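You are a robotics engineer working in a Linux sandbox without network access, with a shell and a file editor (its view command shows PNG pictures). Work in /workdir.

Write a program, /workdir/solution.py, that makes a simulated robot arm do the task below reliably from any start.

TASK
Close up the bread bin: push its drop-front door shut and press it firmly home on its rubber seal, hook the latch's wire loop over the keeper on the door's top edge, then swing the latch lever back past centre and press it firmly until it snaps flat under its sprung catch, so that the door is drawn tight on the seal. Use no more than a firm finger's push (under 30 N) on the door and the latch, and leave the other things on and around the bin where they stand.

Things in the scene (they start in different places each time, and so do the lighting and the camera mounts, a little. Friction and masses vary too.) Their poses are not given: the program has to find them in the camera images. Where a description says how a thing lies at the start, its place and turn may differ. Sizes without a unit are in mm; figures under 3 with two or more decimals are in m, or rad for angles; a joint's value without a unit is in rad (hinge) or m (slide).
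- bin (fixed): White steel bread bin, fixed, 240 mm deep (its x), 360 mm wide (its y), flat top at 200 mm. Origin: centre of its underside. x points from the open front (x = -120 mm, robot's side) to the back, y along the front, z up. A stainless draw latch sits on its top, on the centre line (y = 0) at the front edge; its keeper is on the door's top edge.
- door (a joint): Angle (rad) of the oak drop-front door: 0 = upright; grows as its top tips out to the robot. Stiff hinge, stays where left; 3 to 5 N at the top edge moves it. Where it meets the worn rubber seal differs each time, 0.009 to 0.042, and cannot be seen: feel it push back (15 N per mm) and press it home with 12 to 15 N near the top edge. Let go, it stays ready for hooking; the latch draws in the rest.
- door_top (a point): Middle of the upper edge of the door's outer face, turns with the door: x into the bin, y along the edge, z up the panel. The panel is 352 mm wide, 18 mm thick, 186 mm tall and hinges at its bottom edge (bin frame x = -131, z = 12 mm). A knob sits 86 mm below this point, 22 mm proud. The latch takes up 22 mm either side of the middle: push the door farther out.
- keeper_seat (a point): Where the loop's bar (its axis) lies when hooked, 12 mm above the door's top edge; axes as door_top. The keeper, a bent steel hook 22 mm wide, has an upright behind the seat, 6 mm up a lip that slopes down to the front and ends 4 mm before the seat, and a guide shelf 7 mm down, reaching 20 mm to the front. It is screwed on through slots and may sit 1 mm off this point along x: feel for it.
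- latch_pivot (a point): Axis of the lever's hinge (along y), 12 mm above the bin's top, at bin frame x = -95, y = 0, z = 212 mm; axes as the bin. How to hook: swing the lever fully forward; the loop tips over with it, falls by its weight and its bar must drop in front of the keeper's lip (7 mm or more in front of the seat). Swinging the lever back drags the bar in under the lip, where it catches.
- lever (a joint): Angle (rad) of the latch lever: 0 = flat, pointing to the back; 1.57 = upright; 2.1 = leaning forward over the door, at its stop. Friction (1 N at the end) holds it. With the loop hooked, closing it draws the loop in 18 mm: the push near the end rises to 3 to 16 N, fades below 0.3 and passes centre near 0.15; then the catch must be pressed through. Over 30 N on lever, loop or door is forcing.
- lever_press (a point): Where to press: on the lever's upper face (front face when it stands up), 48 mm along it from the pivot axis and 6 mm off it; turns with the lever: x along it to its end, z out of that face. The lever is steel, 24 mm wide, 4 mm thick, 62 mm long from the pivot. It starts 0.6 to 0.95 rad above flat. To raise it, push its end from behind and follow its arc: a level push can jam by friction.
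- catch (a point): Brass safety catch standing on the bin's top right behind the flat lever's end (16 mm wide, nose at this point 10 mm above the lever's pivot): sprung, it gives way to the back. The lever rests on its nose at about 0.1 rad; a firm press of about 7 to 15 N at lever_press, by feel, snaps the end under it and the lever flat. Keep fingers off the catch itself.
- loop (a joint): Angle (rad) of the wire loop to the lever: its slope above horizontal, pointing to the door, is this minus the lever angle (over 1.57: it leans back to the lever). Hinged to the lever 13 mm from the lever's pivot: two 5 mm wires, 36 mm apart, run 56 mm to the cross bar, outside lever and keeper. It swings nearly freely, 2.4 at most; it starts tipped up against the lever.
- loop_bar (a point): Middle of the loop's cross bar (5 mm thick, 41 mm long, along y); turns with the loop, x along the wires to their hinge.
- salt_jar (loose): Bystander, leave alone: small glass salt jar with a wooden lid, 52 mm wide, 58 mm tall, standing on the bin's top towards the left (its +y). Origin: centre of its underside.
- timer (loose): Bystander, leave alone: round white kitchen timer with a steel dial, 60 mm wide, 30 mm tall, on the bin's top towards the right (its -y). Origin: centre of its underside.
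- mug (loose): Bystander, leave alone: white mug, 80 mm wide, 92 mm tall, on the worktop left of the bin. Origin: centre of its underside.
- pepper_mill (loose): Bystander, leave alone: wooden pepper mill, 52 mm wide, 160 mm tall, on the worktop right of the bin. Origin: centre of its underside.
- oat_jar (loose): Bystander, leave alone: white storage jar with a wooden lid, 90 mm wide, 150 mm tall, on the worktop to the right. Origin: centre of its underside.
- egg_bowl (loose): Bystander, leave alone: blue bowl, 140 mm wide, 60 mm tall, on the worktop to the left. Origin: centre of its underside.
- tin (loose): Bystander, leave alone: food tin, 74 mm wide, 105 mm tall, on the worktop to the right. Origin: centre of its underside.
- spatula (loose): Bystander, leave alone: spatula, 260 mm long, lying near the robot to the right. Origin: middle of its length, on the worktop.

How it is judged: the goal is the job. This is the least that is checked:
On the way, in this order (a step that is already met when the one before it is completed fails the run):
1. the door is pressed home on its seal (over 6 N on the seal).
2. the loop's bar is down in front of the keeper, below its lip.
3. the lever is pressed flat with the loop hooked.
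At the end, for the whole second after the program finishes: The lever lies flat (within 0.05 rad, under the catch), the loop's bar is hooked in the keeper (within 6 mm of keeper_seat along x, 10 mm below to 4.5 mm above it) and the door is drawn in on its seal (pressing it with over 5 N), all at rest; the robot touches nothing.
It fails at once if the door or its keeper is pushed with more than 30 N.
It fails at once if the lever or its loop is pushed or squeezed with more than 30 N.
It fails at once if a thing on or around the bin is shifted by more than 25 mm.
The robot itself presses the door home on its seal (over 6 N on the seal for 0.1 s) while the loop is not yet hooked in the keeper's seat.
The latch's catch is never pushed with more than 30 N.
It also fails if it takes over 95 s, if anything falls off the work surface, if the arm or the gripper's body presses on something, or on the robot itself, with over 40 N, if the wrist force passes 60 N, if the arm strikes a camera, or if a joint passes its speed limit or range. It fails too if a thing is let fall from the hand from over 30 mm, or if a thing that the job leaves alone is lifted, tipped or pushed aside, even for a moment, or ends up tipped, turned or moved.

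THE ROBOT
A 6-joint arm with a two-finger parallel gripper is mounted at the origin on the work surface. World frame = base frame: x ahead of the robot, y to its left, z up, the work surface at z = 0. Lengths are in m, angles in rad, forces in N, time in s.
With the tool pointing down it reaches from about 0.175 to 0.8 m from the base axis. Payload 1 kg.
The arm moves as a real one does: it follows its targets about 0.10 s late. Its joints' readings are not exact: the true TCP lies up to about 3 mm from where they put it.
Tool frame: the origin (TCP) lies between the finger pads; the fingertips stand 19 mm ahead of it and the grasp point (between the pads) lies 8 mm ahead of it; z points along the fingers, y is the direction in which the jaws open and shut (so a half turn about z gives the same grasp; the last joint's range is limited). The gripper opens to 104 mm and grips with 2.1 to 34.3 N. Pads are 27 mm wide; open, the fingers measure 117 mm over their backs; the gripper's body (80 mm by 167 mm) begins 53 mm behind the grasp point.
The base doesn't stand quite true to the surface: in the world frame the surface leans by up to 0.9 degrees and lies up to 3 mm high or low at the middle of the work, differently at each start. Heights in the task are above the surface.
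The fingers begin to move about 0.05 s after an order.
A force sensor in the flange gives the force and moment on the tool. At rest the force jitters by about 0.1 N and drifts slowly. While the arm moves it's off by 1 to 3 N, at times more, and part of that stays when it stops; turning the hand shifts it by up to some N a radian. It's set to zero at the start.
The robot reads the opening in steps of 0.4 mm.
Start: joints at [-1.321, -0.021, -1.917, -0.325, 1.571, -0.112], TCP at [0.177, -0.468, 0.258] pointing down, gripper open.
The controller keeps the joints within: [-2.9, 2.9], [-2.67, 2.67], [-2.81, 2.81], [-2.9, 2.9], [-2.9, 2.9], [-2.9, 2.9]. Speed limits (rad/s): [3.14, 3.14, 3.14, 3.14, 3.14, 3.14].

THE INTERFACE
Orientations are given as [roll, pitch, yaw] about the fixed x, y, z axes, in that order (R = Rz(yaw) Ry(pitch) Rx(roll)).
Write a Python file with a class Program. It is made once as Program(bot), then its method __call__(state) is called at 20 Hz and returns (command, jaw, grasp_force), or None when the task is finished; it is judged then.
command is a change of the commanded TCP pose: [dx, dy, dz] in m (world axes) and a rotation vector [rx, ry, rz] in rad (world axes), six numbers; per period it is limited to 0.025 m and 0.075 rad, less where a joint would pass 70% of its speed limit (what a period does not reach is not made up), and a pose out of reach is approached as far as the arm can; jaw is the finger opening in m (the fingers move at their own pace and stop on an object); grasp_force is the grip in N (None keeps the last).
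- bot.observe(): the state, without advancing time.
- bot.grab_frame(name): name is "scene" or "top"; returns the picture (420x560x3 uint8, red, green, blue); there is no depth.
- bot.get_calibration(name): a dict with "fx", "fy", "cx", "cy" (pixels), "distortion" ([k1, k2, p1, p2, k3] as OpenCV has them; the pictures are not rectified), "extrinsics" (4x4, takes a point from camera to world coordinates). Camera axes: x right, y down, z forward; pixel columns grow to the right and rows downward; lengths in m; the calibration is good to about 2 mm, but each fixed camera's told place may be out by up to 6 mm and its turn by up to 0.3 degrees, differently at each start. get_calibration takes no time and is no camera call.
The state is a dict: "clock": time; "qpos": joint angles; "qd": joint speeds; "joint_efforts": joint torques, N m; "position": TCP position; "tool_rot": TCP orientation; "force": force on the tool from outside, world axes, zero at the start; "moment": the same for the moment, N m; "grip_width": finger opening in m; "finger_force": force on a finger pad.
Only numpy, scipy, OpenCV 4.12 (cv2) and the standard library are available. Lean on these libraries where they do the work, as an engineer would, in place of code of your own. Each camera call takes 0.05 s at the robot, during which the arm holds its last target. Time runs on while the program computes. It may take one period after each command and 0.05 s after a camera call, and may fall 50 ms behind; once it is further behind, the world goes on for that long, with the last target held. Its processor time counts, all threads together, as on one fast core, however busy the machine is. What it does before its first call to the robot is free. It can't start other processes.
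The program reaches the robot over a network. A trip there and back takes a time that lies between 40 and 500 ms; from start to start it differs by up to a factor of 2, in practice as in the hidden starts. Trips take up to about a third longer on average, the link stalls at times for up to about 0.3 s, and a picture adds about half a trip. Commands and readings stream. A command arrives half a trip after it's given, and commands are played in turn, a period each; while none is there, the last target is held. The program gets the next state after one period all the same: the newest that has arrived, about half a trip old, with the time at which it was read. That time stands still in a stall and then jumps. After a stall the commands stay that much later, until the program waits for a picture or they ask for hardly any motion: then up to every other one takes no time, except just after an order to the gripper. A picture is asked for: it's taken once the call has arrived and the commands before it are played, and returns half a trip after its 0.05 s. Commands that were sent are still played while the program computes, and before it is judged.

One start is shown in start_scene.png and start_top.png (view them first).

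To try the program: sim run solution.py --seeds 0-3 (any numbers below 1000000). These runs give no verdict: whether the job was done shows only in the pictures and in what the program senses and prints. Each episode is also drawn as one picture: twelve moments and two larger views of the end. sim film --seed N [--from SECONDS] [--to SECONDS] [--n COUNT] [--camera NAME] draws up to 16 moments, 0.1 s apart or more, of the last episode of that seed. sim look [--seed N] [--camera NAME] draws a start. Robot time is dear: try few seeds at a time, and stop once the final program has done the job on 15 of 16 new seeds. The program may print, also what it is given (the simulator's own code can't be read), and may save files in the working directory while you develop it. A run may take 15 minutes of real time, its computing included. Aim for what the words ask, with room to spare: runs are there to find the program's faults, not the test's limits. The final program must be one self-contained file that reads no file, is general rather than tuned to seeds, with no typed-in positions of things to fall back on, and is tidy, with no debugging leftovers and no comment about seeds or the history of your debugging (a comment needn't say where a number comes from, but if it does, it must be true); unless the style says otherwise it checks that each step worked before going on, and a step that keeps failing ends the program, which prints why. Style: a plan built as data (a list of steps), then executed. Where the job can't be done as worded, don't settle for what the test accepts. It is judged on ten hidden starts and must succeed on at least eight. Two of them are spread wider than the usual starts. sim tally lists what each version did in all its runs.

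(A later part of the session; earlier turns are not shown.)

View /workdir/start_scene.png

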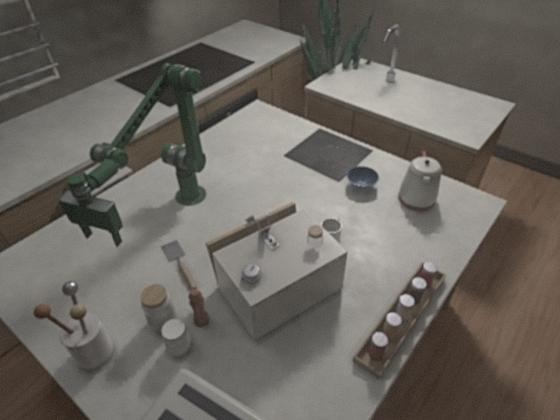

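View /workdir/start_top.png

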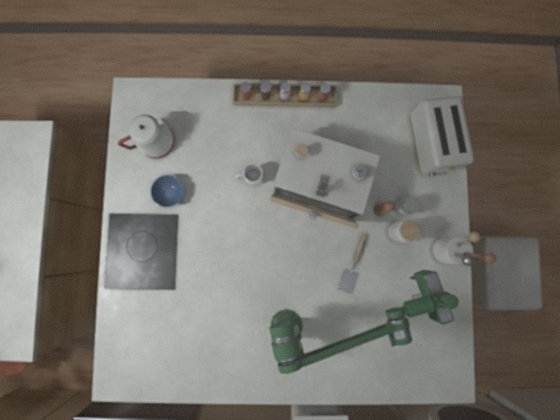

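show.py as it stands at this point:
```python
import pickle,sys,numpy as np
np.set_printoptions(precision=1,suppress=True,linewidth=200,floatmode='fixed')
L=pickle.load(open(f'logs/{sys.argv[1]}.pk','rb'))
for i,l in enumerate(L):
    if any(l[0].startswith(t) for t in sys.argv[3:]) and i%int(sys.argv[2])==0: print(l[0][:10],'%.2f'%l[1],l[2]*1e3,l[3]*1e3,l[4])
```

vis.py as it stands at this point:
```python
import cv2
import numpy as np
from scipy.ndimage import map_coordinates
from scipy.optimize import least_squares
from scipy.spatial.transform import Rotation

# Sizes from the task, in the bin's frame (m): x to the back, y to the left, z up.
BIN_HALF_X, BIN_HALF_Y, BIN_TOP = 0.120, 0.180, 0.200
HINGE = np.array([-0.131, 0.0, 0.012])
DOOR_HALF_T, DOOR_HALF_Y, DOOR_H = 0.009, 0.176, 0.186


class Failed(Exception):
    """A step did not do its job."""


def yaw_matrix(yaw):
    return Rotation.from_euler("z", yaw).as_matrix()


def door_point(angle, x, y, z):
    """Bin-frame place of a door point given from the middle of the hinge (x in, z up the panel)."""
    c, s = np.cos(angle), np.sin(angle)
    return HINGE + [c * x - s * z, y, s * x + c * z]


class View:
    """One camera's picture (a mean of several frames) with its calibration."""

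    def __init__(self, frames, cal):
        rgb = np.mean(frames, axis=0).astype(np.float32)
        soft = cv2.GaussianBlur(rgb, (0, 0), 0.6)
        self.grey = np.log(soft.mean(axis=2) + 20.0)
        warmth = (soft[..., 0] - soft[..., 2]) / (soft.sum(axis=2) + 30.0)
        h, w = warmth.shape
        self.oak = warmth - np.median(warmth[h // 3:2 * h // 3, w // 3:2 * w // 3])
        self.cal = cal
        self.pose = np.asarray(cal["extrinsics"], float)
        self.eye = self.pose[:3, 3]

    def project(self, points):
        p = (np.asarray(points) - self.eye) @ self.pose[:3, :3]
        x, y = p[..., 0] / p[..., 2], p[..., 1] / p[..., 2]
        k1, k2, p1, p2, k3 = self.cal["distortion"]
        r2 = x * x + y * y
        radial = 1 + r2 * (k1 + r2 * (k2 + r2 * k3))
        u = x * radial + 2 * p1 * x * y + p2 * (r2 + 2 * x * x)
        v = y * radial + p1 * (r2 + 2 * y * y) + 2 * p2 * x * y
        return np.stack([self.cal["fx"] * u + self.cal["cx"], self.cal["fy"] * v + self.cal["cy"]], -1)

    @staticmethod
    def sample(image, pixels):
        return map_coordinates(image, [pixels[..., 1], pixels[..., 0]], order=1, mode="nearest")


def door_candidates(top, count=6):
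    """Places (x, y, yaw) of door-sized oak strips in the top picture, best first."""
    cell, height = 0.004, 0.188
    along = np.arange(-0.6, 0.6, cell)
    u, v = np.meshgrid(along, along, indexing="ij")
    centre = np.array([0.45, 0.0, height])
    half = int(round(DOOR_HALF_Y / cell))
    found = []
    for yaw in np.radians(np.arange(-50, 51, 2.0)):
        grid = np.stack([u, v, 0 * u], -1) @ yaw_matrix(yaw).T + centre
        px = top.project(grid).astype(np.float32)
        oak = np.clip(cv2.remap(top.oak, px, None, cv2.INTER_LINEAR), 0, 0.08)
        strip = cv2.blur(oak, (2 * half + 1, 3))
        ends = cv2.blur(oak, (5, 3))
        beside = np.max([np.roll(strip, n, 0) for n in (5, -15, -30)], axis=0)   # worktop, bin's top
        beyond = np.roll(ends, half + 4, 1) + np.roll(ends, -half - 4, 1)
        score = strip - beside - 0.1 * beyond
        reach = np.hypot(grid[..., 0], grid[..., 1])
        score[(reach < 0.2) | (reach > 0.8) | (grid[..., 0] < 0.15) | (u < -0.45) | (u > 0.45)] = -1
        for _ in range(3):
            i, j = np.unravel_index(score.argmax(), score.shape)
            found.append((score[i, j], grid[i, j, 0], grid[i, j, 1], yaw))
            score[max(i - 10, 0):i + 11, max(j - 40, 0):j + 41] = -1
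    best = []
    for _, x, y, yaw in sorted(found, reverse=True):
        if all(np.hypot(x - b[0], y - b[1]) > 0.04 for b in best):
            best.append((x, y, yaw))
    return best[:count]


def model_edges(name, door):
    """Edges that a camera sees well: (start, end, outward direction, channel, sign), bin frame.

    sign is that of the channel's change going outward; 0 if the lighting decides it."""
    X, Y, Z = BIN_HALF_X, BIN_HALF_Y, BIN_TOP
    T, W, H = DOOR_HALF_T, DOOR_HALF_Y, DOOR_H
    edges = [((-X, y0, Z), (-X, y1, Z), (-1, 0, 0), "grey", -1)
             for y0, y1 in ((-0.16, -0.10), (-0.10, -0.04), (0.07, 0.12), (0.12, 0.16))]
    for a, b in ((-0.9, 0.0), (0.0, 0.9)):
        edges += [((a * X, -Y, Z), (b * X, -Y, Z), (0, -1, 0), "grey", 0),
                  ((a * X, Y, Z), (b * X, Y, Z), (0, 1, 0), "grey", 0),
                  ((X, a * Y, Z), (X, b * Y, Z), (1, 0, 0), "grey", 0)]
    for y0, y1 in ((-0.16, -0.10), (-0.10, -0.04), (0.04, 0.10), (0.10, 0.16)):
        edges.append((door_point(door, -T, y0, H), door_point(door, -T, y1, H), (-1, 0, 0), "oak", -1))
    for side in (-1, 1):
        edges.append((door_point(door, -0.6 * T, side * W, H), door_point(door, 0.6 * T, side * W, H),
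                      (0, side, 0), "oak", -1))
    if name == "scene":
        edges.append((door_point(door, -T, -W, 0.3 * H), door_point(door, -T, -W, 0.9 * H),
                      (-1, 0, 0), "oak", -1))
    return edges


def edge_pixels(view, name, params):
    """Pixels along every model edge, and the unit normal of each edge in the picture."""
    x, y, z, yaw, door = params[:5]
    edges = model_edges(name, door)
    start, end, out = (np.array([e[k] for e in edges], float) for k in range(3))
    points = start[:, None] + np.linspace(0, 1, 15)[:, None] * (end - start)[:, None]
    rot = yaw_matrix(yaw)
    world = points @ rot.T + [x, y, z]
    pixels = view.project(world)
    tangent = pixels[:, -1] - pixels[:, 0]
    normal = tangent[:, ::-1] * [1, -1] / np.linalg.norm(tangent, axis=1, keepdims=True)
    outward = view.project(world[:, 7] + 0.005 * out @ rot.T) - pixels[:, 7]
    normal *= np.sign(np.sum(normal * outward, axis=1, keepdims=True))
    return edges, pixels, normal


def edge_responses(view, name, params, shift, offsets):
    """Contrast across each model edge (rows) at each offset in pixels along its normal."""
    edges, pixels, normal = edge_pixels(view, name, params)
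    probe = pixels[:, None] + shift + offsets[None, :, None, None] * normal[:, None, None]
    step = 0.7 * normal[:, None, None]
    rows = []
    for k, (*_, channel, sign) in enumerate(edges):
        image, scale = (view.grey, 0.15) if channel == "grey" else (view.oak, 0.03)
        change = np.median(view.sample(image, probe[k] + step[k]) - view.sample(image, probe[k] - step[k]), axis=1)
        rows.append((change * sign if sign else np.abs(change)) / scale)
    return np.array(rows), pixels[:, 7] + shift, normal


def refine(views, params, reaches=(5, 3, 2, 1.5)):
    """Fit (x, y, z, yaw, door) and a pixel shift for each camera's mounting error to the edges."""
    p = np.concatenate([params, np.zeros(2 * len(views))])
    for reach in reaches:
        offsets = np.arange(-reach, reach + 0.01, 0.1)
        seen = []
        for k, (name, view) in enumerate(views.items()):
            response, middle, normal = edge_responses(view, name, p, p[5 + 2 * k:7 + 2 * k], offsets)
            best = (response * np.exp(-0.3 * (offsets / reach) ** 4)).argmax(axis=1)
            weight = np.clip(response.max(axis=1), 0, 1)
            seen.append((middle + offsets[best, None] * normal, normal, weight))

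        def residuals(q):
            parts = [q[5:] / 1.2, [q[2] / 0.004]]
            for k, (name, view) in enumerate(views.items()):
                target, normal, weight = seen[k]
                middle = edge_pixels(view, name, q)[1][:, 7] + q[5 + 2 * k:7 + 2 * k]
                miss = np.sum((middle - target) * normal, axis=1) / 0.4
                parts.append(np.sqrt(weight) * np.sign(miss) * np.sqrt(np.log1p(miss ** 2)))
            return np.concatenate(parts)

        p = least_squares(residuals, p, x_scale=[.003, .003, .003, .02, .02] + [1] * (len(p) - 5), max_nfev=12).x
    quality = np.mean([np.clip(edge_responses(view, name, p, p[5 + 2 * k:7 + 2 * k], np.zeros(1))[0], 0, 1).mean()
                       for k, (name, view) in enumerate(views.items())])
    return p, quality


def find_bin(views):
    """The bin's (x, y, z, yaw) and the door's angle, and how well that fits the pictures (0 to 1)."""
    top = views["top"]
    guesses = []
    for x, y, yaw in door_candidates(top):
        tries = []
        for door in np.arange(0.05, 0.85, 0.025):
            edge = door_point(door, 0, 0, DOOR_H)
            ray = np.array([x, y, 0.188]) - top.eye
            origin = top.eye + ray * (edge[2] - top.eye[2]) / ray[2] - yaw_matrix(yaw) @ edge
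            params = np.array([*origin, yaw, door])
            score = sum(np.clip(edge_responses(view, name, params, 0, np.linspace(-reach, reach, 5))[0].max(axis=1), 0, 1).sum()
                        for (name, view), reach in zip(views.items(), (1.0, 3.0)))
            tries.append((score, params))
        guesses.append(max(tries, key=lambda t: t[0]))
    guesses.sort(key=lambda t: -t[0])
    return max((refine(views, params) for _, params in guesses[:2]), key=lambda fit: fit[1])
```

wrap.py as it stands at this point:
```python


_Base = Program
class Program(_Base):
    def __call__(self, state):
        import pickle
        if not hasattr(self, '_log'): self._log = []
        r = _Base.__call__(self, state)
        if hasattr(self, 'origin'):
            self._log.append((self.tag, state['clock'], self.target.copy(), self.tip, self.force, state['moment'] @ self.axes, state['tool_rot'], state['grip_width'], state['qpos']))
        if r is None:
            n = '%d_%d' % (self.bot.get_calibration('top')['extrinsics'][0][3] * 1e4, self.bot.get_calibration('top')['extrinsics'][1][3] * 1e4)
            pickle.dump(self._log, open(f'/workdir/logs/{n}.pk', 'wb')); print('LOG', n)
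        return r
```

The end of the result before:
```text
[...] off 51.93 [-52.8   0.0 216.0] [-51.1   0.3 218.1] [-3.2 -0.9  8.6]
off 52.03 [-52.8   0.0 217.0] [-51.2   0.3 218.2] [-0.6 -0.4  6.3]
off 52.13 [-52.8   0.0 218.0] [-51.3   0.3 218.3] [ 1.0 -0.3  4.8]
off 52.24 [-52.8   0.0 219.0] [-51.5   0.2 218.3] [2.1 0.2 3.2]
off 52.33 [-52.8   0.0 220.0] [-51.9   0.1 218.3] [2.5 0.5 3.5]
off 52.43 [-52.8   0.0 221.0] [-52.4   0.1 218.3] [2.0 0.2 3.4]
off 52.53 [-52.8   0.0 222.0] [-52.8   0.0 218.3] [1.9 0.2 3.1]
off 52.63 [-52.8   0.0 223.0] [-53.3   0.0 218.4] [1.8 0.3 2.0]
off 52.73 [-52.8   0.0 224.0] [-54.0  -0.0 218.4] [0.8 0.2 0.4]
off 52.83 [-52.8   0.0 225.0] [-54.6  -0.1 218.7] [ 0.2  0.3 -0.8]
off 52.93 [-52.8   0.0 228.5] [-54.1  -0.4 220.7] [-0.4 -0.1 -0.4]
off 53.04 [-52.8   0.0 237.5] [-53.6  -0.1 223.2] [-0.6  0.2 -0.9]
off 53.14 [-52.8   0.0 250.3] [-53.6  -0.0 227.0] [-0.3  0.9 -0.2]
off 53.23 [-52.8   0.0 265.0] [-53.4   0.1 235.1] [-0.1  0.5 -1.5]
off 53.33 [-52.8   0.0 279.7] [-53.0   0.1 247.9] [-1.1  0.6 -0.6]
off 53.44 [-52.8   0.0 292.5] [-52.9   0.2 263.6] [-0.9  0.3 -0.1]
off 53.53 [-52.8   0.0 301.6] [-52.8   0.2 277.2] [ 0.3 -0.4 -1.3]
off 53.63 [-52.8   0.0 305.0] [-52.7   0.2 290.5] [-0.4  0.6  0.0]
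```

```bash
cd /workdir; cat > head.py <<'E'
"""Close the bread bin and latch it.

The bin is found by fitting its edges in both cameras, and its place is then refined by touch
(its top, the door on its seal, the lever on its stop). The shut fingers, pointing down, serve as
one pushing finger. PLAN, at the end of the file, lists the steps; Program executes it.
"""
from collections import namedtuple

import cv2
import numpy as np
from scipy.ndimage import map_coordinates
from scipy.optimize import least_squares
from scipy.spatial.transform import Rotation

DT = 0.05
X, Y, Z = np.eye(3)

# Sizes in the bin's frame (m): x to the back, y to the left, z up.
BIN_HALF_X, BIN_HALF_Y, BIN_TOP = 0.120, 0.180, 0.200
HINGE = np.array([-0.131, 0.0, 0.012])
DOOR_HALF_T, DOOR_HALF_Y, DOOR_H = 0.009, 0.176, 0.186
DOOR_HOME = 0.021               # middle of the range of door angles when pressed on the seal
PIVOT = np.array([-0.095, 0.0, 0.212])
LEVER_LENGTH, LEVER_BACK, LEVER_FACE = 0.062, 0.002, 0.006   # the last two: off the pivot's axis
LEVER_LOW, LEVER_STOP = 0.6, 2.1

TIP, HALF_FINGER = 0.019, 0.0065    # fingertips ahead of the TCP; half the shut fingers' thickness
LANE_Y = -0.085                     # beside the latch, far enough out for the gripper's body
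BUMP_FORCE = 15.0                   # on a free move, this much means a collision


class Failed(Exception):
    """A step did not do its job."""


# ---------------------------------------------------------------- geometry

def yaw_matrix(yaw):
    return Rotation.from_euler("z", yaw).as_matrix()


def door_point(angle, x, y, z):
    """Place of a door point given from the middle of the hinge (x into the bin, z up the panel)."""
    c, s = np.cos(angle), np.sin(angle)
    return HINGE + [c * x - s * z, y, s * x + c * z]


def lever_point(angle, along, off):
    """Place of a point `along` the lever from its pivot and `off` it, towards its upper face."""
    c, s = np.cos(angle), np.sin(angle)
    return PIVOT + [along * c - off * s, 0.0, along * s + off * c]


def door_tip(angle):
    """Fingertip place at which the finger's side bears on the door's top edge."""
    return door_point(angle, -DOOR_HALF_T, LANE_Y, DOOR_H) - 0.014 * Z - HALF_FINGER * X


def raising_tip(angle):
    """Fingertip place behind the lever: its side on the lever's end, past upright its edge on the back."""
    if angle < np.pi / 2:
        edge = lever_point(angle, LEVER_LENGTH, LEVER_BACK) - 0.010 * Z
    else:
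        edge = lever_point(angle, LEVER_LENGTH - 0.010, LEVER_BACK)
    return edge + HALF_FINGER * X


def closing_tip(angle):
    """Fingertip place before the lever: its side on the lever's end, past upright its edge on the face."""
    if angle > np.pi / 2:
        edge = lever_point(angle, LEVER_LENGTH, LEVER_FACE) - 0.013 * Z
    else:
        edge = lever_point(angle, LEVER_LENGTH - 0.013, LEVER_FACE)
    return edge - HALF_FINGER * X


def closing_angle(tips):
    """Lever angles for fingertip places on the closing arc."""
    edge = tips + HALF_FINGER * X - PIVOT
    return np.arctan2(edge[:, 2], edge[:, 0]) - np.arcsin(LEVER_FACE / np.hypot(edge[:, 0], edge[:, 2]))


def arc(tip_at, start, end):
    return [tip_at(angle) for angle in np.linspace(start, end, 40)]


# ---------------------------------------------------------------- vision

E
python3 - <<'E'
s=open('/workdir/vis.py').read()
s=s[s.index('class View'):]
s=s.replace("X, Y, Z = BIN_HALF_X, BIN_HALF_Y, BIN_TOP\n    T, W, H = DOOR_HALF_T, DOOR_HALF_Y, DOOR_H\n","@@")
a=s.index('@@'); b=s.index('def edge_pixels')
s=s[:a]+'''bx, by, bz = BIN_HALF_X, BIN_HALF_Y, BIN_TOP
    t, w, h = DOOR_HALF_T, DOOR_HALF_Y, DOOR_H
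    edges = [((-bx, y0, bz), (-bx, y1, bz), -X, "grey", -1)
             for y0, y1 in ((-0.16, -0.10), (-0.10, -0.04), (0.07, 0.12), (0.12, 0.16))]
    for a, b in ((-0.9, 0.0), (0.0, 0.9)):
        edges += [((a * bx, -by, bz), (b * bx, -by, bz), -Y, "grey", 0),
                  ((a * bx, by, bz), (b * bx, by, bz), Y, "grey", 0),
                  ((bx, a * by, bz), (bx, b * by, bz), X, "grey", 0)]
    for y0, y1 in ((-0.16, -0.10), (-0.10, -0.04), (0.04, 0.10), (0.10, 0.16)):
        edges.append((door_point(door, -t, y0, h), door_point(door, -t, y1, h), -X, "oak", -1))
    for side in (-1, 1):
        edges.append((door_point(door, -0.6 * t, side * w, h), door_point(door, 0.6 * t, side * w, h),
                      side * Y, "oak", -1))
    if name == "scene":
        edges.append((door_point(door, -t, -w, 0.3 * h), door_point(door, -t, -w, 0.9 * h), -X, "oak", -1))
    return edges


'''+s[b:]
s=s.replace("""        change = np.median(view.sample(image, probe[k] + step[k]) - view.sample(image, probe[k] - step[k]), axis=1)
""","""        outside, inside = view.sample(image, probe[k] + step[k]), view.sample(image, probe[k] - step[k])
        change = np.median(outside - inside, axis=1)
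""")
s=s.replace("""        p = least_squares(residuals, p, x_scale=[.003, .003, .003, .02, .02] + [1] * (len(p) - 5), max_nfev=12).x
    quality = np.mean([np.clip(edge_responses(view, name, p, p[5 + 2 * k:7 + 2 * k], np.zeros(1))[0], 0, 1).mean()
                       for k, (name, view) in enumerate(views.items())])
    return p, quality
""","""        scale = [0.003, 0.003, 0.003, 0.02, 0.02] + [1] * (len(p) - 5)
        p = least_squares(residuals, p, x_scale=scale, max_nfev=12).x
    contrast = [edge_responses(view, name, p, p[5 + 2 * k:7 + 2 * k], np.zeros(1))[0]
                for k, (name, view) in enumerate(views.items())]
    return p[:5], np.clip(np.concatenate(contrast), 0, 1).mean()
""")
s=s.replace("""            score = sum(np.clip(edge_responses(view, name, params, 0, np.linspace(-reach, reach, 5))[0].max(axis=1), 0, 1).sum()
                        for (name, view), reach in zip(views.items(), (1.0, 3.0)))
""","""            score = 0.0
            for name, slack in (("top", 1.0), ("scene", 3.0)):
                response = edge_responses(views[name], name, params, 0, np.linspace(-slack, slack, 5))[0]
                score += np.clip(response.max(axis=1), 0, 1).sum()
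""")
s=s.replace("(u < -0.45) | (u > 0.45)","(np.abs(u) > 0.45)")
s=s.replace("def door_candidates(top, count=6):","def door_candidates(top, height, count=6):").replace("cell, height = 0.004, 0.188","cell = 0.004")
s=s.replace('''    top = views["top"]
''','''    top, height = views["top"], 0.188
''').replace("door_candidates(top):","door_candidates(top, height):").replace("np.array([x, y, 0.188])","np.array([x, y, height])")
open('/workdir/vis2.py','w').write(s)
E
cat > body.py <<'E'


# ---------------------------------------------------------------- motion

class Arm:
    """Moves the fingertip in the bin's frame. The moves are generators of commands, one a period."""

    def __init__(self, bot):
        self.bot = bot
        self.state = None
        self.fresh = True                       # False while the link stalls
        self.origin, self.axes = np.zeros(3), np.eye(3)
        self.target = np.zeros(3)               # commanded fingertip place
        self.bias = np.zeros(3)
        self.door_angle = None

    def update(self, state):
        self.fresh = self.state is None or state["clock"] > self.state["clock"]
        self.state = state

    @property
    def rotation(self):
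        return Rotation.from_euler("xyz", self.state["tool_rot"])

    @property
    def tip(self):
        return (self.state["position"] + self.rotation.apply(TIP * Z) - self.origin) @ self.axes

    @property
    def force(self):
        return self.state["force"] @ self.axes - self.bias

    def shift_bin(self, offset):
        """Correct the bin's place by an offset that was felt."""
        self.origin = self.origin + self.axes @ offset
        self.target = self.target - offset

    def send(self, step, turn=(0.0, 0.0, 0.0)):
        self.target = self.target + step
        yield np.concatenate([self.axes @ step, turn])

    def wait(self, seconds):
        """Hold still for so many seconds' worth of new readings."""
        left = round(seconds / DT)
        while left > 0:
            yield np.zeros(6)
            left -= self.fresh

    def tare(self):
        readings = []
        for _ in range(4):
            yield from self.wait(DT)
            readings.append(self.force)
        self.bias = self.bias + np.mean(readings, axis=0)

    def move(self, goal, speed=0.15, turn=np.zeros(3), limit=BUMP_FORCE):
        """Free move on a straight line, easing in and out."""
        span = np.asarray(goal) - self.target
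        periods = max(np.linalg.norm(span) / (speed * DT), np.linalg.norm(turn) / 0.04)
        u = np.linspace(0, 1, max(int(1.5 * periods), 6) + 1)
        for share in np.diff(u * u * (3 - 2 * u)):
            if np.linalg.norm(self.force) > limit:
                raise Failed("bumped into something on a free move")
            yield from self.send(share * span, share * turn)

    def arrive(self, goal, speed=0.15):
        """Free move that ends at rest on the goal, with the force zeroed."""
        for _ in range(3):
            yield from self.move(goal, speed)
            yield from self.wait(0.4)
            while np.abs(self.state["qd"]).max() > 0.03:
                yield from self.wait(DT)
            if np.linalg.norm(goal - self.tip) < 0.001:
                break
            self.target = self.tip
        if np.linalg.norm(goal - self.tip) > 0.003:
            raise Failed("the arm does not reach the place it is sent to")
        yield from self.tare()

    def follow(self, path, speed, limit):
        """Push along a path; returns whether the force limit stopped it, and the tips and forces felt."""
        points = np.array([self.target, *path])
        length = np.r_[0, np.cumsum(np.linalg.norm(np.diff(points, axis=0), axis=1))]
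        felt, stopped = [(self.tip, self.force)], False
        for s in np.arange(speed * DT, length[-1] + speed * DT, speed * DT):
            stopped = np.linalg.norm(self.force) > limit
            if stopped:
                break
            yield from self.send(np.array([np.interp(s, length, c) for c in points.T]) - self.target)
            if not self.fresh:
                yield from self.wait(DT)
            felt.append((self.tip, self.force))
        return (stopped, *np.swapaxes(felt, 0, 1))

    def press(self, direction, force, travel, gain=0.0004, speed=0.006, dwell=0.3):
        """Advance until `force` pushes back steadily, yielding to side forces; returns tips and pushes felt."""
        start, felt, held = self.target, [], 0.0
        for _ in range(int(15 / DT)):
            push = -self.force @ direction
            felt.append((*self.tip, push))
            held = held + DT if abs(push - force) < 1.2 else max(held - DT, 0.0)
            if held >= dwell:
                felt = np.array(felt)
                return felt[:, :3], felt[:, 3]
            if (self.tip - start) @ direction > travel:
                raise Failed("nothing pushed back where it should")
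            velocity = np.clip(gain * (force - push), -speed, speed) * direction
            side = self.force + push * direction
            size = np.linalg.norm(side)
            strayed = np.linalg.norm(np.cross(self.target - start, direction))
            if push > 5.0 and size > 2.0 and strayed < 0.006:
                velocity = velocity + gain * (size - 2.0) * side / size
            yield from self.send(velocity * DT)
            if not self.fresh:
                yield from self.wait(DT)
        raise Failed("the pressing force did not settle")

    def release(self, direction):
        """Leave a contact: unload the arm, then move clear in `direction`."""
        yield from self.move(self.tip + 0.002 * direction, 0.02, limit=np.inf)
        yield from self.move(self.target + 0.006 * direction, 0.04, limit=np.inf)


# ---------------------------------------------------------------- steps

def locate_bin(arm):
    views = {name: View([arm.bot.grab_frame(name) for _ in range(3)], arm.bot.get_calibration(name))
             for name in ("top", "scene")}
    (x, y, z, yaw, door), quality = find_bin(views)
    if quality < 0.4:
        raise Failed(f"no bin fits the pictures (best fit {quality:.2f})")
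    arm.origin, arm.axes, arm.door_angle = np.array([x, y, z]), yaw_matrix(yaw), door
    yield from arm.wait(DT)
    arm.target = arm.tip
    return f"at ({x:.3f}, {y:.3f}), turned {yaw:.2f} rad, door open {door:.2f} rad, fit {quality:.2f}"


def feel_top(arm, force):
    """Come over the bin with the jaws along its x, and take its height by touch."""
    spot = np.array([-0.085, LANE_Y, BIN_TOP])
    upright = Rotation.from_matrix(arm.axes @ np.column_stack([-Y, -X, -Z]))
    yield from arm.move([*arm.target[:2], 0.33], 0.25)
    yield from arm.move(spot + 0.09 * Z, 0.3, (upright * arm.rotation.inv()).as_rotvec())
    yield from arm.wait(0.4)
    yield from arm.move(spot + 0.04 * Z, 0.15, (upright * arm.rotation.inv()).as_rotvec())
    yield from arm.arrive(spot + 0.016 * Z)
    yield from arm.press(-Z, force, travel=0.034, gain=0.001, speed=0.007, dwell=0.15)
    error = arm.tip[2] - BIN_TOP
    arm.shift_bin(error * Z)
    yield from arm.release(Z)
    return f"{1000 * error:+.1f} mm from where it was seen"


def shut_door(arm, force):
    """Push the door round its arc, then press it home on the seal."""
    near = DOOR_HOME + 0.06
    first = max(arm.door_angle, near) + 0.10
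    start = door_tip(first)
    yield from arm.move([*arm.target[:2], max(arm.target[2], BIN_TOP + 0.025)])
    yield from arm.move([*start[:2], BIN_TOP + 0.025])
    yield from arm.arrive(start, 0.08)
    yield from arm.follow(arc(door_tip, first, near + 0.03), 0.03, limit=10.0)
    yield from arm.follow([door_tip(near)], 0.01, limit=8.0)
    _, pushes = yield from arm.press(X, force, travel=0.035)
    error = arm.tip[0] - door_tip(DOOR_HOME)[0]
    yield from arm.release(-X)
    if abs(error) > 0.016:
        raise Failed(f"the door stopped {1000 * error:+.0f} mm from its seal")
    arm.shift_bin(error * X)
    arm.door_angle = DOOR_HOME
    return f"pressed with {pushes[-1]:.1f} N, {1000 * error:+.1f} mm from where it was seen"


def swing_forward(arm, force):
    """Raise the lever from behind and push it to its stop, which drops the loop before the keeper."""
    start = raising_tip(LEVER_LOW) + 0.014 * X
    height = start[2] + 0.012
    yield from arm.move([*arm.target[:2], height])
    yield from arm.move([start[0], LANE_Y, height])
    yield from arm.move([start[0], 0.0, height])
    yield from arm.arrive(start, 0.05)
    stopped, *_ = yield from arm.follow(arc(raising_tip, LEVER_LOW, 1.8), 0.035, limit=12.0)
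    if not stopped:
        yield from arm.follow(arc(raising_tip, 1.8, LEVER_STOP - 0.08), 0.012, limit=6.0)
    forward = lever_point(LEVER_STOP, 0.0, 1.0) - PIVOT
    yield from arm.press(forward, force, travel=0.016, gain=0.0007, dwell=0.2)
    error = (arm.tip - raising_tip(LEVER_STOP)) @ forward / forward[0]
    yield from arm.release(-forward)
    yield from arm.move([arm.target[0], 0.0, PIVOT[2] + LEVER_LENGTH + 0.012])
    if abs(error) > 0.008:
        raise Failed(f"the lever stopped {1000 * error:+.0f} mm from its stop")
    arm.shift_bin(error * X)
    arm.door_angle += error / DOOR_H
    return f"on its stop; the door was home at {arm.door_angle:.3f} rad"


def draw_back(arm, end):
    """Swing the lever back, feeling for the pull of the hooked loop."""
    start = closing_tip(LEVER_STOP) - 0.010 * X
    yield from arm.move([start[0], 0.0, arm.target[2]])
    yield from arm.arrive(start, 0.08)
    stopped, tips, forces = yield from arm.follow(arc(closing_tip, LEVER_STOP, end), 0.018, limit=23.0)
    if stopped:
        raise Failed("the lever will not close without forcing")
    angles = closing_angle(tips)
    pushes = -forces[:, 0] * np.sin(angles) + forces[:, 2] * np.cos(angles)
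    slack = np.median(pushes[(angles > 1.4) & (angles < 1.8)])
    pull = median_filter(pushes[angles < 1.3], 7).max() - slack
    return f"slack {slack:.1f} pull {pull:.1f} N"


def snap_flat(arm, force):
    """Take the lever past centre and press its end through the catch."""
    flat = closing_tip(0.0)[2]
    yield from arm.follow([closing_tip(0.25), closing_tip(0.16)], 0.012, limit=20.0)
    tips, pushes = yield from arm.press(-Z, force, travel=0.02)
    heights = tips[:, 2] - flat
    on_catch = heights[(heights < 0.007) & (pushes > 4.0)].max(initial=heights[-1])
    drop = on_catch - heights[-1]
    if heights[-1] > 0.002 and drop < 0.003:
        raise Failed(f"the lever is still {1000 * heights[-1]:.1f} mm above flat")
    return f"dropped {1000 * drop:.1f} mm to {1000 * heights[-1]:+.1f} mm from flat, pressed with {pushes[-1]:.1f} N"


def withdraw(arm):
    yield from arm.release(Z)
    yield from arm.move(arm.target + 0.06 * Z, limit=np.inf)
    yield from arm.wait(0.4)
    return "clear"


Step = namedtuple("Step", "name action settings")

PLAN = [
    Step("locate the bin", locate_bin, {}),
    Step("feel its top", feel_top, {"force": 5.0}),
    Step("shut the door", shut_door, {"force": 13.5}),
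    Step("swing the lever forward", swing_forward, {"force": 7.0}),
    Step("draw the loop in", draw_back, {"end": 0.3}),
    Step("snap the lever flat", snap_flat, {"force": 18.0}),
    Step("withdraw", withdraw, {}),
]


class Program:
    def __init__(self, bot):
        self.arm = Arm(bot)
        self.commands = self.execute(PLAN)

    def __call__(self, state):
        self.arm.update(state)
        command = next(self.commands, None)
        return None if command is None else (command, 0.0, 20.0)

    def execute(self, plan):
        for step in plan:
            self.tag = step.name
            try:
                note = yield from step.action(self.arm, **step.settings)
                print(f"{self.arm.state['clock']:5.1f} s  {step.name}: {note}")
            except Failed as why:
                print(f"{step.name} failed: {why}")
                yield from withdraw(self.arm)
                return
E
sed -i 's/import map_coordinates/import map_coordinates, median_filter/' head.py
cat > wrap.py <<'E'


_Base = Program
class Program(_Base):
    def __call__(self, state):
        import pickle
        if not hasattr(self, '_log'): self._log = []
        r = _Base.__call__(self, state)
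        a = self.arm
        g = self.commands.gi_yieldfrom
        tag = g.__name__ if g else ''
        while g and g.gi_yieldfrom and g.gi_yieldfrom.__name__ not in ('send',): g = g.gi_yieldfrom; tag += '.' + g.__name__
        self._log.append((tag, state['clock'], a.target.copy(), a.tip, a.force, state['moment'] @ a.axes, state['tool_rot'], state['grip_width'], state['qpos']))
        if r is None:
            n = '%d_%d' % (a.bot.get_calibration('top')['extrinsics'][0][3] * 1e4, a.bot.get_calibration('top')['extrinsics'][1][3] * 1e4)
            pickle.dump(self._log, open(f'/workdir/logs/{n}.pk', 'wb')); print('LOG', n)
        return r
E
sed -i 's/l\[0\]\[:10\]/l[0]/' show.py
cat head.py vis2.py body.py wrap.py > exp.py; time sim run exp.py --seeds 1-4
```

```text
seed 1: ran (11.53 s, 1.18 s of it while the program computed)
  peaks (forces smoothed over 0.04 s; joint_speed as a share of its limit): {'wrist_N': 0.93, 'joint_speed': 0.23}
  printed:
      2.1 s  locate the bin: at (0.664, 0.048), turned 0.27 rad, door open 0.21 rad, fit 0.61
    feel its top failed: the arm does not reach the place it is sent to
    LOG 3236_535
seed 2: ran (53.78 s, 1.19 s of it while the program computed)
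  peaks (forces smoothed over 0.04 s; joint_speed as a share of its limit): {'wrist_N': 17.95, 'joint_speed': 0.32}
  printed:
      2.1 s  locate the bin: at (0.685, 0.034), turned -0.24 rad, door open 0.22 rad, fit 0.82
     13.9 s  feel its top: -6.7 mm from where it was seen
     24.3 s  shut the door: pressed with 12.7 N, -5.5 mm from where it was seen
     33.9 s  swing the lever forward: on its stop; the door was home at 0.037 rad
     41.5 s  draw the loop in: slack 1.3 pull 4.5 N
     50.1 s  snap the lever flat: dropped 4.8 mm to +0.3 mm from flat, pressed with 17.1 N
     52.4 s  withdraw: clear
    LOG 3111_526
seed 3: ran (54.0 s, 0.68 s of it while the program computed)
  peaks (forces smoothed over 0.04 s; joint_speed as a share of its limit): {'wrist_N': 19.2, 'joint_speed': 0.26}
  printed:
      1.7 s  locate the bin: at (0.678, -0.016), turned 0.06 rad, door open 0.14 rad, fit 0.70
     12.6 s  feel its top: -3.1 mm from where it was seen
     24.7 s  shut the door: pressed with 12.4 N, +2.4 mm from where it was seen
     35.5 s  swing the lever forward: on its stop; the door was home at 0.015 rad
     43.0 s  draw the loop in: slack 1.5 pull 2.0 N
     50.5 s  snap the lever flat: dropped 4.9 mm to +0.2 mm from flat, pressed with 17.2 N
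     52.6 s  withdraw: clear
    LOG 3046_455
seed 4: ran (58.3 s, 1.55 s of it while the program computed)
  peaks (forces smoothed over 0.04 s; joint_speed as a share of its limit): {'wrist_N': 17.84, 'joint_speed': 0.31}
  printed:
      2.4 s  locate the bin: at (0.682, -0.028), turned -0.25 rad, door open 0.23 rad, fit 0.74
     13.0 s  feel its top: -1.0 mm from where it was seen
     26.6 s  shut the door: pressed with 12.4 N, +7.7 mm from where it was seen
     38.5 s  swing the lever forward: on its stop; the door was home at 0.015 rad
     46.1 s  draw the loop in: slack 0.7 pull 1.5 N
    snap the lever flat failed: the lever is still 2.2 mm above flat
    LOG 3189_433
seed 1 drawn, picture: /workdir/pics/film_17_1.png
seed 2 drawn, picture: /workdir/pics/film_17_2.png
seed 3 drawn, picture: /workdir/pics/film_17_3.png
seed 4 drawn, picture: /workdir/pics/film_17_4.png
4 run

real	1m9.659s
user	0m0.020s
sys	0m0.015s
```

```bash
cd /workdir; python3 show.py 3236_535 3 feel_top.wait feel_top.arr; echo; python3 show.py 3189_433 3 draw_back.fol snap withdraw
```

View /workdir/pics/film_17_4.png

```text
feel_top.wait 5.70 [-85.0 -85.0 290.0] [-85.1 -87.2 292.8] [-0.4 -0.0 -0.0]
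feel_top.wait 5.85 [-85.0 -85.0 290.0] [-83.9 -87.4 292.7] [-0.5 -0.1  0.1]
feel_top.arrive.move 6.45 [-85.0 -85.0 238.2] [-83.3 -87.8 260.8] [ 0.3 -0.1 -0.3]
feel_top.arrive.move 6.60 [-85.0 -85.0 222.2] [-83.7 -87.3 244.4] [ 0.1  0.1 -0.4]
feel_top.arrive.wait 6.75 [-85.0 -85.0 216.0] [-83.1 -87.6 234.3] [ 0.1 -0.0  0.7]
feel_top.arrive.wait 6.90 [-85.0 -85.0 216.0] [-84.0 -87.2 219.9] [-0.0  0.0 -0.8]
feel_top.arrive.wait 7.05 [-85.0 -85.0 216.0] [-83.7 -87.8 218.9] [ 0.5 -0.3  0.1]
feel_top.arrive.move 7.20 [-84.1 -87.2 218.1] [-83.8 -88.1 218.9] [-0.2 -0.2  0.2]
feel_top.arrive.move 7.34 [-84.9 -85.2 216.2] [-83.8 -87.7 218.6] [-0.2  0.2  0.5]
feel_top.arrive.wait 7.50 [-85.0 -85.0 216.0] [-84.5 -85.5 215.7] [-0.2  0.3  0.7]
feel_top.arrive.wait 7.65 [-85.0 -85.0 216.0] [-84.7 -83.9 214.6] [ 0.1 -0.4  0.1]
feel_top.arrive.wait 7.80 [-85.0 -85.0 216.0] [-84.4 -83.2 215.3] [ 0.1 -0.1  0.8]
feel_top.arrive.move 7.95 [-84.7 -84.0 215.7] [-84.4 -83.1 215.6] [ 0.2 -0.4  0.3]
feel_top.arrive.move 8.10 [-85.0 -85.0 216.0] [-84.5 -83.3 215.8] [ 0.0 -0.2  0.5]
feel_top.arrive.wait 8.24 [-85.0 -85.0 216.0] [-84.9 -84.1 215.9] [-0.1  0.5  0.1]
feel_top.arrive.wait 8.40 [-85.0 -85.0 216.0] [-85.8 -86.0 215.8] [0.1 0.2 0.2]

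draw_back.follow 40.13 [-147.1    0.0  249.5] [-147.9   -0.0  249.7] [ 0.1 -0.1 -0.2]
draw_back.follow.wait 40.19 [-145.3    0.0  249.5] [-148.0   -0.0  249.7] [ 0.1 -0.2 -0.1]
draw_back.follow 40.43 [-142.6    0.0  249.5] [-147.7    0.1  248.2] [ 0.1 -0.6 -0.2]
draw_back.follow 40.58 [-139.9    0.0  249.5] [-145.0    0.5  248.8] [ 0.4 -0.3 -0.1]
draw_back.follow 40.73 [-137.3    0.0  249.9] [-142.2    0.6  249.3] [ 0.3 -0.4 -0.6]
draw_back.follow 40.88 [-135.1    0.0  251.4] [-139.3    0.3  249.5] [ 0.1 -0.6 -0.3]
draw_back.follow 41.03 [-132.8    0.0  252.9] [-137.1    0.2  250.1] [-2.0 -0.6  0.0]
draw_back.follow 41.18 [-130.4    0.0  254.2] [-134.7    0.3  251.7] [-1.4 -0.7 -0.3]
draw_back.follow 41.33 [-128.0    0.0  255.4] [-132.3    0.2  253.1] [-0.8 -0.3 -0.6]
draw_back.follow 41.48 [-125.5    0.0  256.5] [-129.9    0.2  254.5] [-0.7 -0.8 -0.9]
draw_back.follow 41.63 [-123.0    0.0  257.4] [-127.4    0.2  255.6] [-0.9 -0.6 -0.6]
draw_back.follow 41.78 [-120.5    0.0  258.3] [-125.0    0.2  256.7] [-0.4 -0.5 -0.9]
draw_back.follow 41.93 [-117.9    0.0  259.1] [-122.4    0.3  257.6] [-1.1 -0.6 -0.5]
draw_back.follow 42.08 [-115.3    0.0  259.7] [-119.8    0.3  258.6] [-1.2 -0.2 -0.8]
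draw_back.follow 42.23 [-112.6    0.0  260.3] [-117.2    0.3  259.4] [-0.6 -0.2 -0.9]
draw_back.follow 42.38 [-109.9    0.0  260.7] [-114.6    0.3  260.0] [-1.3 -0.4 -0.7]
draw_back.follow 42.53 [-107.3    0.0  261.0] [-112.0    0.4  260.5] [-0.7  0.2 -1.1]
draw_back.follow 42.68 [-104.6    0.0  261.3] [-109.3    0.4  260.9] [-0.6 -0.6 -0.5]
draw_back.follow 42.83 [-101.9    0.0  261.4] [-106.6    0.4  261.2] [-0.2 -0.1 -0.8]
draw_back.follow 42.98 [-99.2   0.0 261.3] [-104.0    0.4  261.3] [-0.9 -0.2 -1.6]
draw_back.follow 43.13 [-96.5   0.0 261.1] [-101.3    0.4  261.4] [-0.7 -0.2 -1.2]
draw_back.follow 43.28 [-93.8   0.0 260.7] [-98.5   0.4 261.3] [-0.8 -0.7 -1.6]
draw_back.follow 43.42 [-91.2   0.0 260.3] [-95.9   0.4 261.2] [-1.5 -0.2 -0.5]
draw_back.follow 43.58 [-88.5   0.0 259.6] [-93.1   0.4 260.8] [-0.6  0.0 -0.4]
draw_back.follow 43.73 [-85.9   0.0 258.8] [-90.4   0.3 260.3] [-0.9  0.5 -0.6]
draw_back.follow 43.88 [-83.4   0.0 257.9] [-87.9   0.3 259.7] [-0.4 -0.0 -1.0]
draw_back.follow 44.02 [-80.9   0.0 256.9] [-85.4   0.3 258.9] [-0.9  0.5 -0.3]
draw_back.follow 44.18 [-78.5   0.0 255.7] [-82.8   0.2 258.0] [-0.8  0.4  0.4]
draw_back.follow 44.33 [-76.1   0.0 254.3] [-80.2   0.2 256.9] [-1.5  0.5  0.3]
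draw_back.follow 44.48 [-73.9   0.0 252.9] [-77.8   0.2 255.7] [-0.8  0.7  0.3]
draw_back.follow 44.63 [-71.7   0.0 251.3] [-75.5   0.1 254.3] [-1.0  0.6  0.8]
draw_back.follow 44.78 [-69.6   0.0 249.6] [-73.2   0.1 252.9] [-0.7  0.6  1.0]
draw_back.follow 44.93 [-67.6   0.0 247.8] [-71.0   0.1 251.3] [-2.2  0.7  1.0]
draw_back.follow 45.08 [-65.7   0.0 245.9] [-68.9   0.1 249.6] [-1.3  1.0  1.2]
draw_back.follow 45.23 [-63.8   0.0 243.9] [-66.9   0.1 247.8] [-1.6  0.1  1.6]
draw_back.follow 45.38 [-62.2   0.0 241.8] [-65.0   0.1 245.8] [-0.9  0.5  2.0]
draw_back.follow 45.53 [-60.6   0.0 239.6] [-63.2   0.1 243.8] [-0.6  0.8  2.4]
draw_back.follow 45.68 [-59.1   0.0 237.3] [-61.5   0.1 241.7] [-0.3  0.6  2.4]
draw_back.follow 45.83 [-57.8   0.0 235.0] [-59.9   0.0 239.5] [0.2 0.7 2.6]
draw_back.follow 45.98 [-56.6   0.0 232.6] [-58.6  -0.2 237.1] [-0.1  0.9  1.9]
snap_flat.follow 46.13 [-56.0   0.0 231.1] [-57.4  -0.4 234.4] [0.2 0.3 1.3]
snap_flat.follow 46.28 [-55.3   0.0 229.4] [-56.4  -0.4 232.3] [0.3 0.3 1.4]
snap_flat.follow 46.43 [-54.8   0.0 227.7] [-55.7  -0.4 230.7] [-0.2 -0.2  0.5]
snap_flat.follow 46.58 [-54.2   0.0 226.0] [-55.0  -0.4 229.2] [-0.7 -0.2  0.5]
snap_flat.press 46.73 [-54.1   0.0 225.1] [-54.4  -0.4 227.5] [-0.3  0.3  0.4]
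snap_flat.press 46.88 [-54.1   0.0 224.2] [-53.9  -0.4 226.1] [0.1 0.3 0.5]
snap_flat.press 47.03 [-54.1   0.0 223.3] [-53.8  -0.5 225.2] [ 0.7 -0.2  0.5]
snap_flat.press 47.17 [-54.1   0.0 222.4] [-53.9  -0.6 224.2] [ 0.4 -0.9  0.4]
snap_flat.press 47.33 [-54.1   0.0 221.5] [-54.0  -0.7 223.1] [ 0.1 -0.5  0.1]
snap_flat.press 47.48 [-54.1   0.0 220.6] [-54.0  -0.8 222.1] [ 0.2 -0.7  0.2]
snap_flat.press 47.63 [-54.1   0.0 219.7] [-53.9  -0.8 221.8] [-1.3 -1.0  2.1]
snap_flat.press 47.78 [-54.1   0.0 218.8] [-53.8  -0.7 221.5] [-3.1 -1.2  3.6]
snap_flat.press 47.93 [-54.2  -0.0 218.1] [-53.7  -0.7 221.3] [-5.5 -1.1  6.2]
snap_flat.press 48.08 [-54.5  -0.1 217.4] [-53.6  -0.7 221.1] [-6.6 -1.4  7.7]
snap_flat.press 48.23 [-54.8  -0.2 216.9] [-53.5  -0.7 220.9] [-8.5 -2.0  9.3]
snap_flat.press 48.38 [-55.3  -0.3 216.4] [-53.5  -0.6 220.7] [-10.0  -2.1  11.3]
snap_flat.press 48.53 [-55.7  -0.4 216.1] [-53.5  -0.7 220.7] [-8.8 -2.0 11.7]
snap_flat.press 48.68 [-56.1  -0.5 215.7] [-53.5  -0.7 220.7] [-7.6 -1.7 11.3]
snap_flat.press 48.83 [-56.3  -0.5 215.3] [-53.5  -0.7 220.7] [-6.2 -1.3 11.5]
snap_flat.press 48.98 [-56.6  -0.6 214.9] [-53.6  -0.7 220.7] [-5.4 -1.3 11.7]
snap_flat.press 49.13 [-56.8  -0.6 214.5] [-53.6  -0.7 220.7] [-5.2 -1.1 12.0]
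snap_flat.press 49.28 [-57.0  -0.7 214.1] [-53.6  -0.7 220.7] [-5.1 -1.1 12.0]
snap_flat.press 49.43 [-57.1  -0.7 213.8] [-53.6  -0.7 220.7] [-4.7 -1.1 12.8]
snap_flat.press 49.58 [-57.3  -0.7 213.5] [-53.6  -0.7 220.6] [-4.3 -1.0 12.5]
snap_flat.press 49.73 [-57.4  -0.8 213.2] [-53.6  -0.7 220.6] [-4.2 -0.9 13.1]
snap_flat.press 49.88 [-57.6  -0.8 212.9] [-53.6  -0.7 220.6] [-4.3 -0.9 13.4]
snap_flat.press 50.03 [-57.7  -0.8 212.6] [-53.6  -0.7 220.6] [-4.1 -1.0 13.7]
snap_flat.press 50.18 [-57.8  -0.9 212.4] [-53.6  -0.7 220.6] [-4.0 -1.2 13.8]
snap_flat.press 50.33 [-58.0  -0.9 212.1] [-53.6  -0.7 220.6] [-4.1 -1.0 13.7]
snap_flat.press 50.48 [-58.1  -0.9 211.8] [-53.6  -0.7 220.5] [-3.9 -1.0 13.8]
snap_flat.press 50.63 [-58.2  -1.0 211.6] [-53.6  -0.7 220.5] [-3.8 -0.8 13.8]
snap_flat.press 50.78 [-58.3  -1.0 211.4] [-53.6  -0.7 220.5] [-3.6 -1.0 14.0]
snap_flat.press 50.93 [-58.4  -1.0 211.1] [-53.6  -0.7 220.5] [-3.5 -0.9 14.2]
snap_flat.press 51.08 [-58.5  -1.0 210.9] [-53.6  -0.7 220.5] [-3.4 -1.1 14.5]
snap_flat.press 51.23 [-58.5  -1.1 210.7] [-53.6  -0.7 220.4] [-3.1 -0.7 14.5]
snap_flat.press 51.38 [-58.6  -1.1 210.5] [-53.6  -0.7 220.4] [-3.3 -0.7 15.1]
snap_flat.press 51.53 [-58.7  -1.1 210.3] [-53.6  -0.7 220.4] [-3.5 -0.9 15.1]
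snap_flat.press 51.68 [-58.8  -1.1 210.1] [-53.5  -0.7 220.4] [-3.8 -0.9 15.3]
snap_flat.press 51.83 [-58.9  -1.1 210.0] [-53.5  -0.7 220.4] [-3.9 -0.9 15.4]
snap_flat.press 51.98 [-59.1  -1.2 209.8] [-53.5  -0.7 220.3] [-3.9 -0.9 15.4]
snap_flat.press 52.13 [-59.2  -1.2 209.7] [-53.6  -0.7 220.4] [-4.0 -1.0 15.5]
snap_flat.press 52.28 [-59.3  -1.2 209.5] [-53.5  -0.7 220.3] [-4.1 -1.0 15.6]
snap_flat.press 52.43 [-59.4  -1.3 209.4] [-53.5  -0.7 220.3] [-4.2 -1.1 15.8]
snap_flat.press 52.58 [-59.6  -1.3 209.3] [-53.5  -0.7 220.3] [-3.7 -1.1 15.5]
snap_flat.press 52.73 [-59.7  -1.3 209.1] [-53.5  -0.7 220.3] [-3.3 -1.1 15.9]
snap_flat.press 52.88 [-59.7  -1.4 209.0] [-53.6  -0.7 220.3] [-3.2 -1.0 15.9]
snap_flat.press 53.03 [-59.8  -1.4 208.9] [-53.6  -0.7 220.3] [-3.3 -1.1 16.1]
snap_flat.press 53.18 [-59.9  -1.4 208.8] [-53.6  -0.7 220.3] [-3.0 -1.0 16.0]
snap_flat.press 53.33 [-59.9  -1.4 208.6] [-53.6  -0.7 220.3] [-2.8 -1.0 16.0]
snap_flat.press 53.48 [-59.9  -1.4 208.5] [-53.6  -0.7 220.3] [-2.7 -1.0 16.3]
snap_flat.press 53.63 [-59.9  -1.4 208.4] [-53.6  -0.7 220.2] [-2.9 -0.9 16.6]
snap_flat.press 53.78 [-59.9  -1.4 208.3] [-53.6  -0.7 220.3] [-3.1 -0.9 16.7]
snap_flat.press 53.93 [-59.9  -1.4 208.3] [-53.6  -0.7 220.3] [-3.2 -0.9 16.9]
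snap_flat.press 54.08 [-59.9  -1.4 208.2] [-53.5  -0.7 220.3] [-3.7 -1.2 16.7]
snap_flat.press 54.23 [-59.9  -1.4 208.1] [-53.5  -0.7 220.2] [-3.7 -1.0 16.9]
snap_flat.press 54.38 [-59.9  -1.4 208.1] [-53.5  -0.7 220.2] [-3.9 -1.2 17.0]
withdraw.release.move 54.52 [-59.8  -1.4 208.4] [-53.5  -0.7 220.2] [-4.1 -1.2 17.1]
withdraw.release.move 54.68 [-59.2  -1.3 209.8] [-53.5  -0.7 220.2] [-4.1 -1.1 17.0]
withdraw.release.move 54.83 [-58.1  -1.2 212.0] [-53.6  -0.8 219.8] [ 2.9 -0.1  8.9]
withdraw.release.move 54.98 [-56.9  -1.1 214.7] [-55.7  -1.3 216.9] [-0.7  0.1  9.1]
withdraw.release.move 55.13 [-55.7  -1.0 217.4] [-55.7  -1.3 217.0] [0.3 0.4 5.6]
withdraw.release.move 55.28 [-54.6  -0.8 219.8] [-55.8  -1.3 217.1] [0.7 0.2 2.9]
withdraw.release.move 55.43 [-53.8  -0.7 221.6] [-55.8  -1.3 217.2] [ 0.4  0.2 -0.1]
withdraw.release.move 55.58 [-53.5  -0.7 222.2] [-54.9  -1.4 218.8] [ 0.2  0.1 -0.5]
withdraw.release.move 55.73 [-53.5  -0.7 225.2] [-53.8  -1.5 221.0] [ 0.4 -0.2 -0.3]
withdraw.release.move 55.88 [-53.5  -0.7 228.2] [-53.7  -1.1 222.2] [ 0.3 -0.2 -0.3]
withdraw.move 56.03 [-53.5  -0.7 237.6] [-53.5  -0.8 225.9] [ 0.1  0.0 -0.9]
withdraw.move 56.18 [-53.5  -0.7 258.2] [-53.9  -0.8 231.6] [ 0.6 -0.3 -1.1]
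withdraw.move 56.33 [-53.5  -0.7 278.9] [-53.5  -0.7 249.6] [ 0.3 -0.3 -1.6]
withdraw.move 56.48 [-53.5  -0.7 288.2] [-53.2  -0.6 271.6] [ 0.2 -0.2 -0.6]
withdraw.wait 56.63 [-53.5  -0.7 288.2] [-53.1  -0.6 286.6] [ 0.6 -0.8 -0.3]
withdraw.wait 56.77 [-53.5  -0.7 288.2] [-53.6  -0.7 288.2] [ 0.6 -0.5 -0.6]
```

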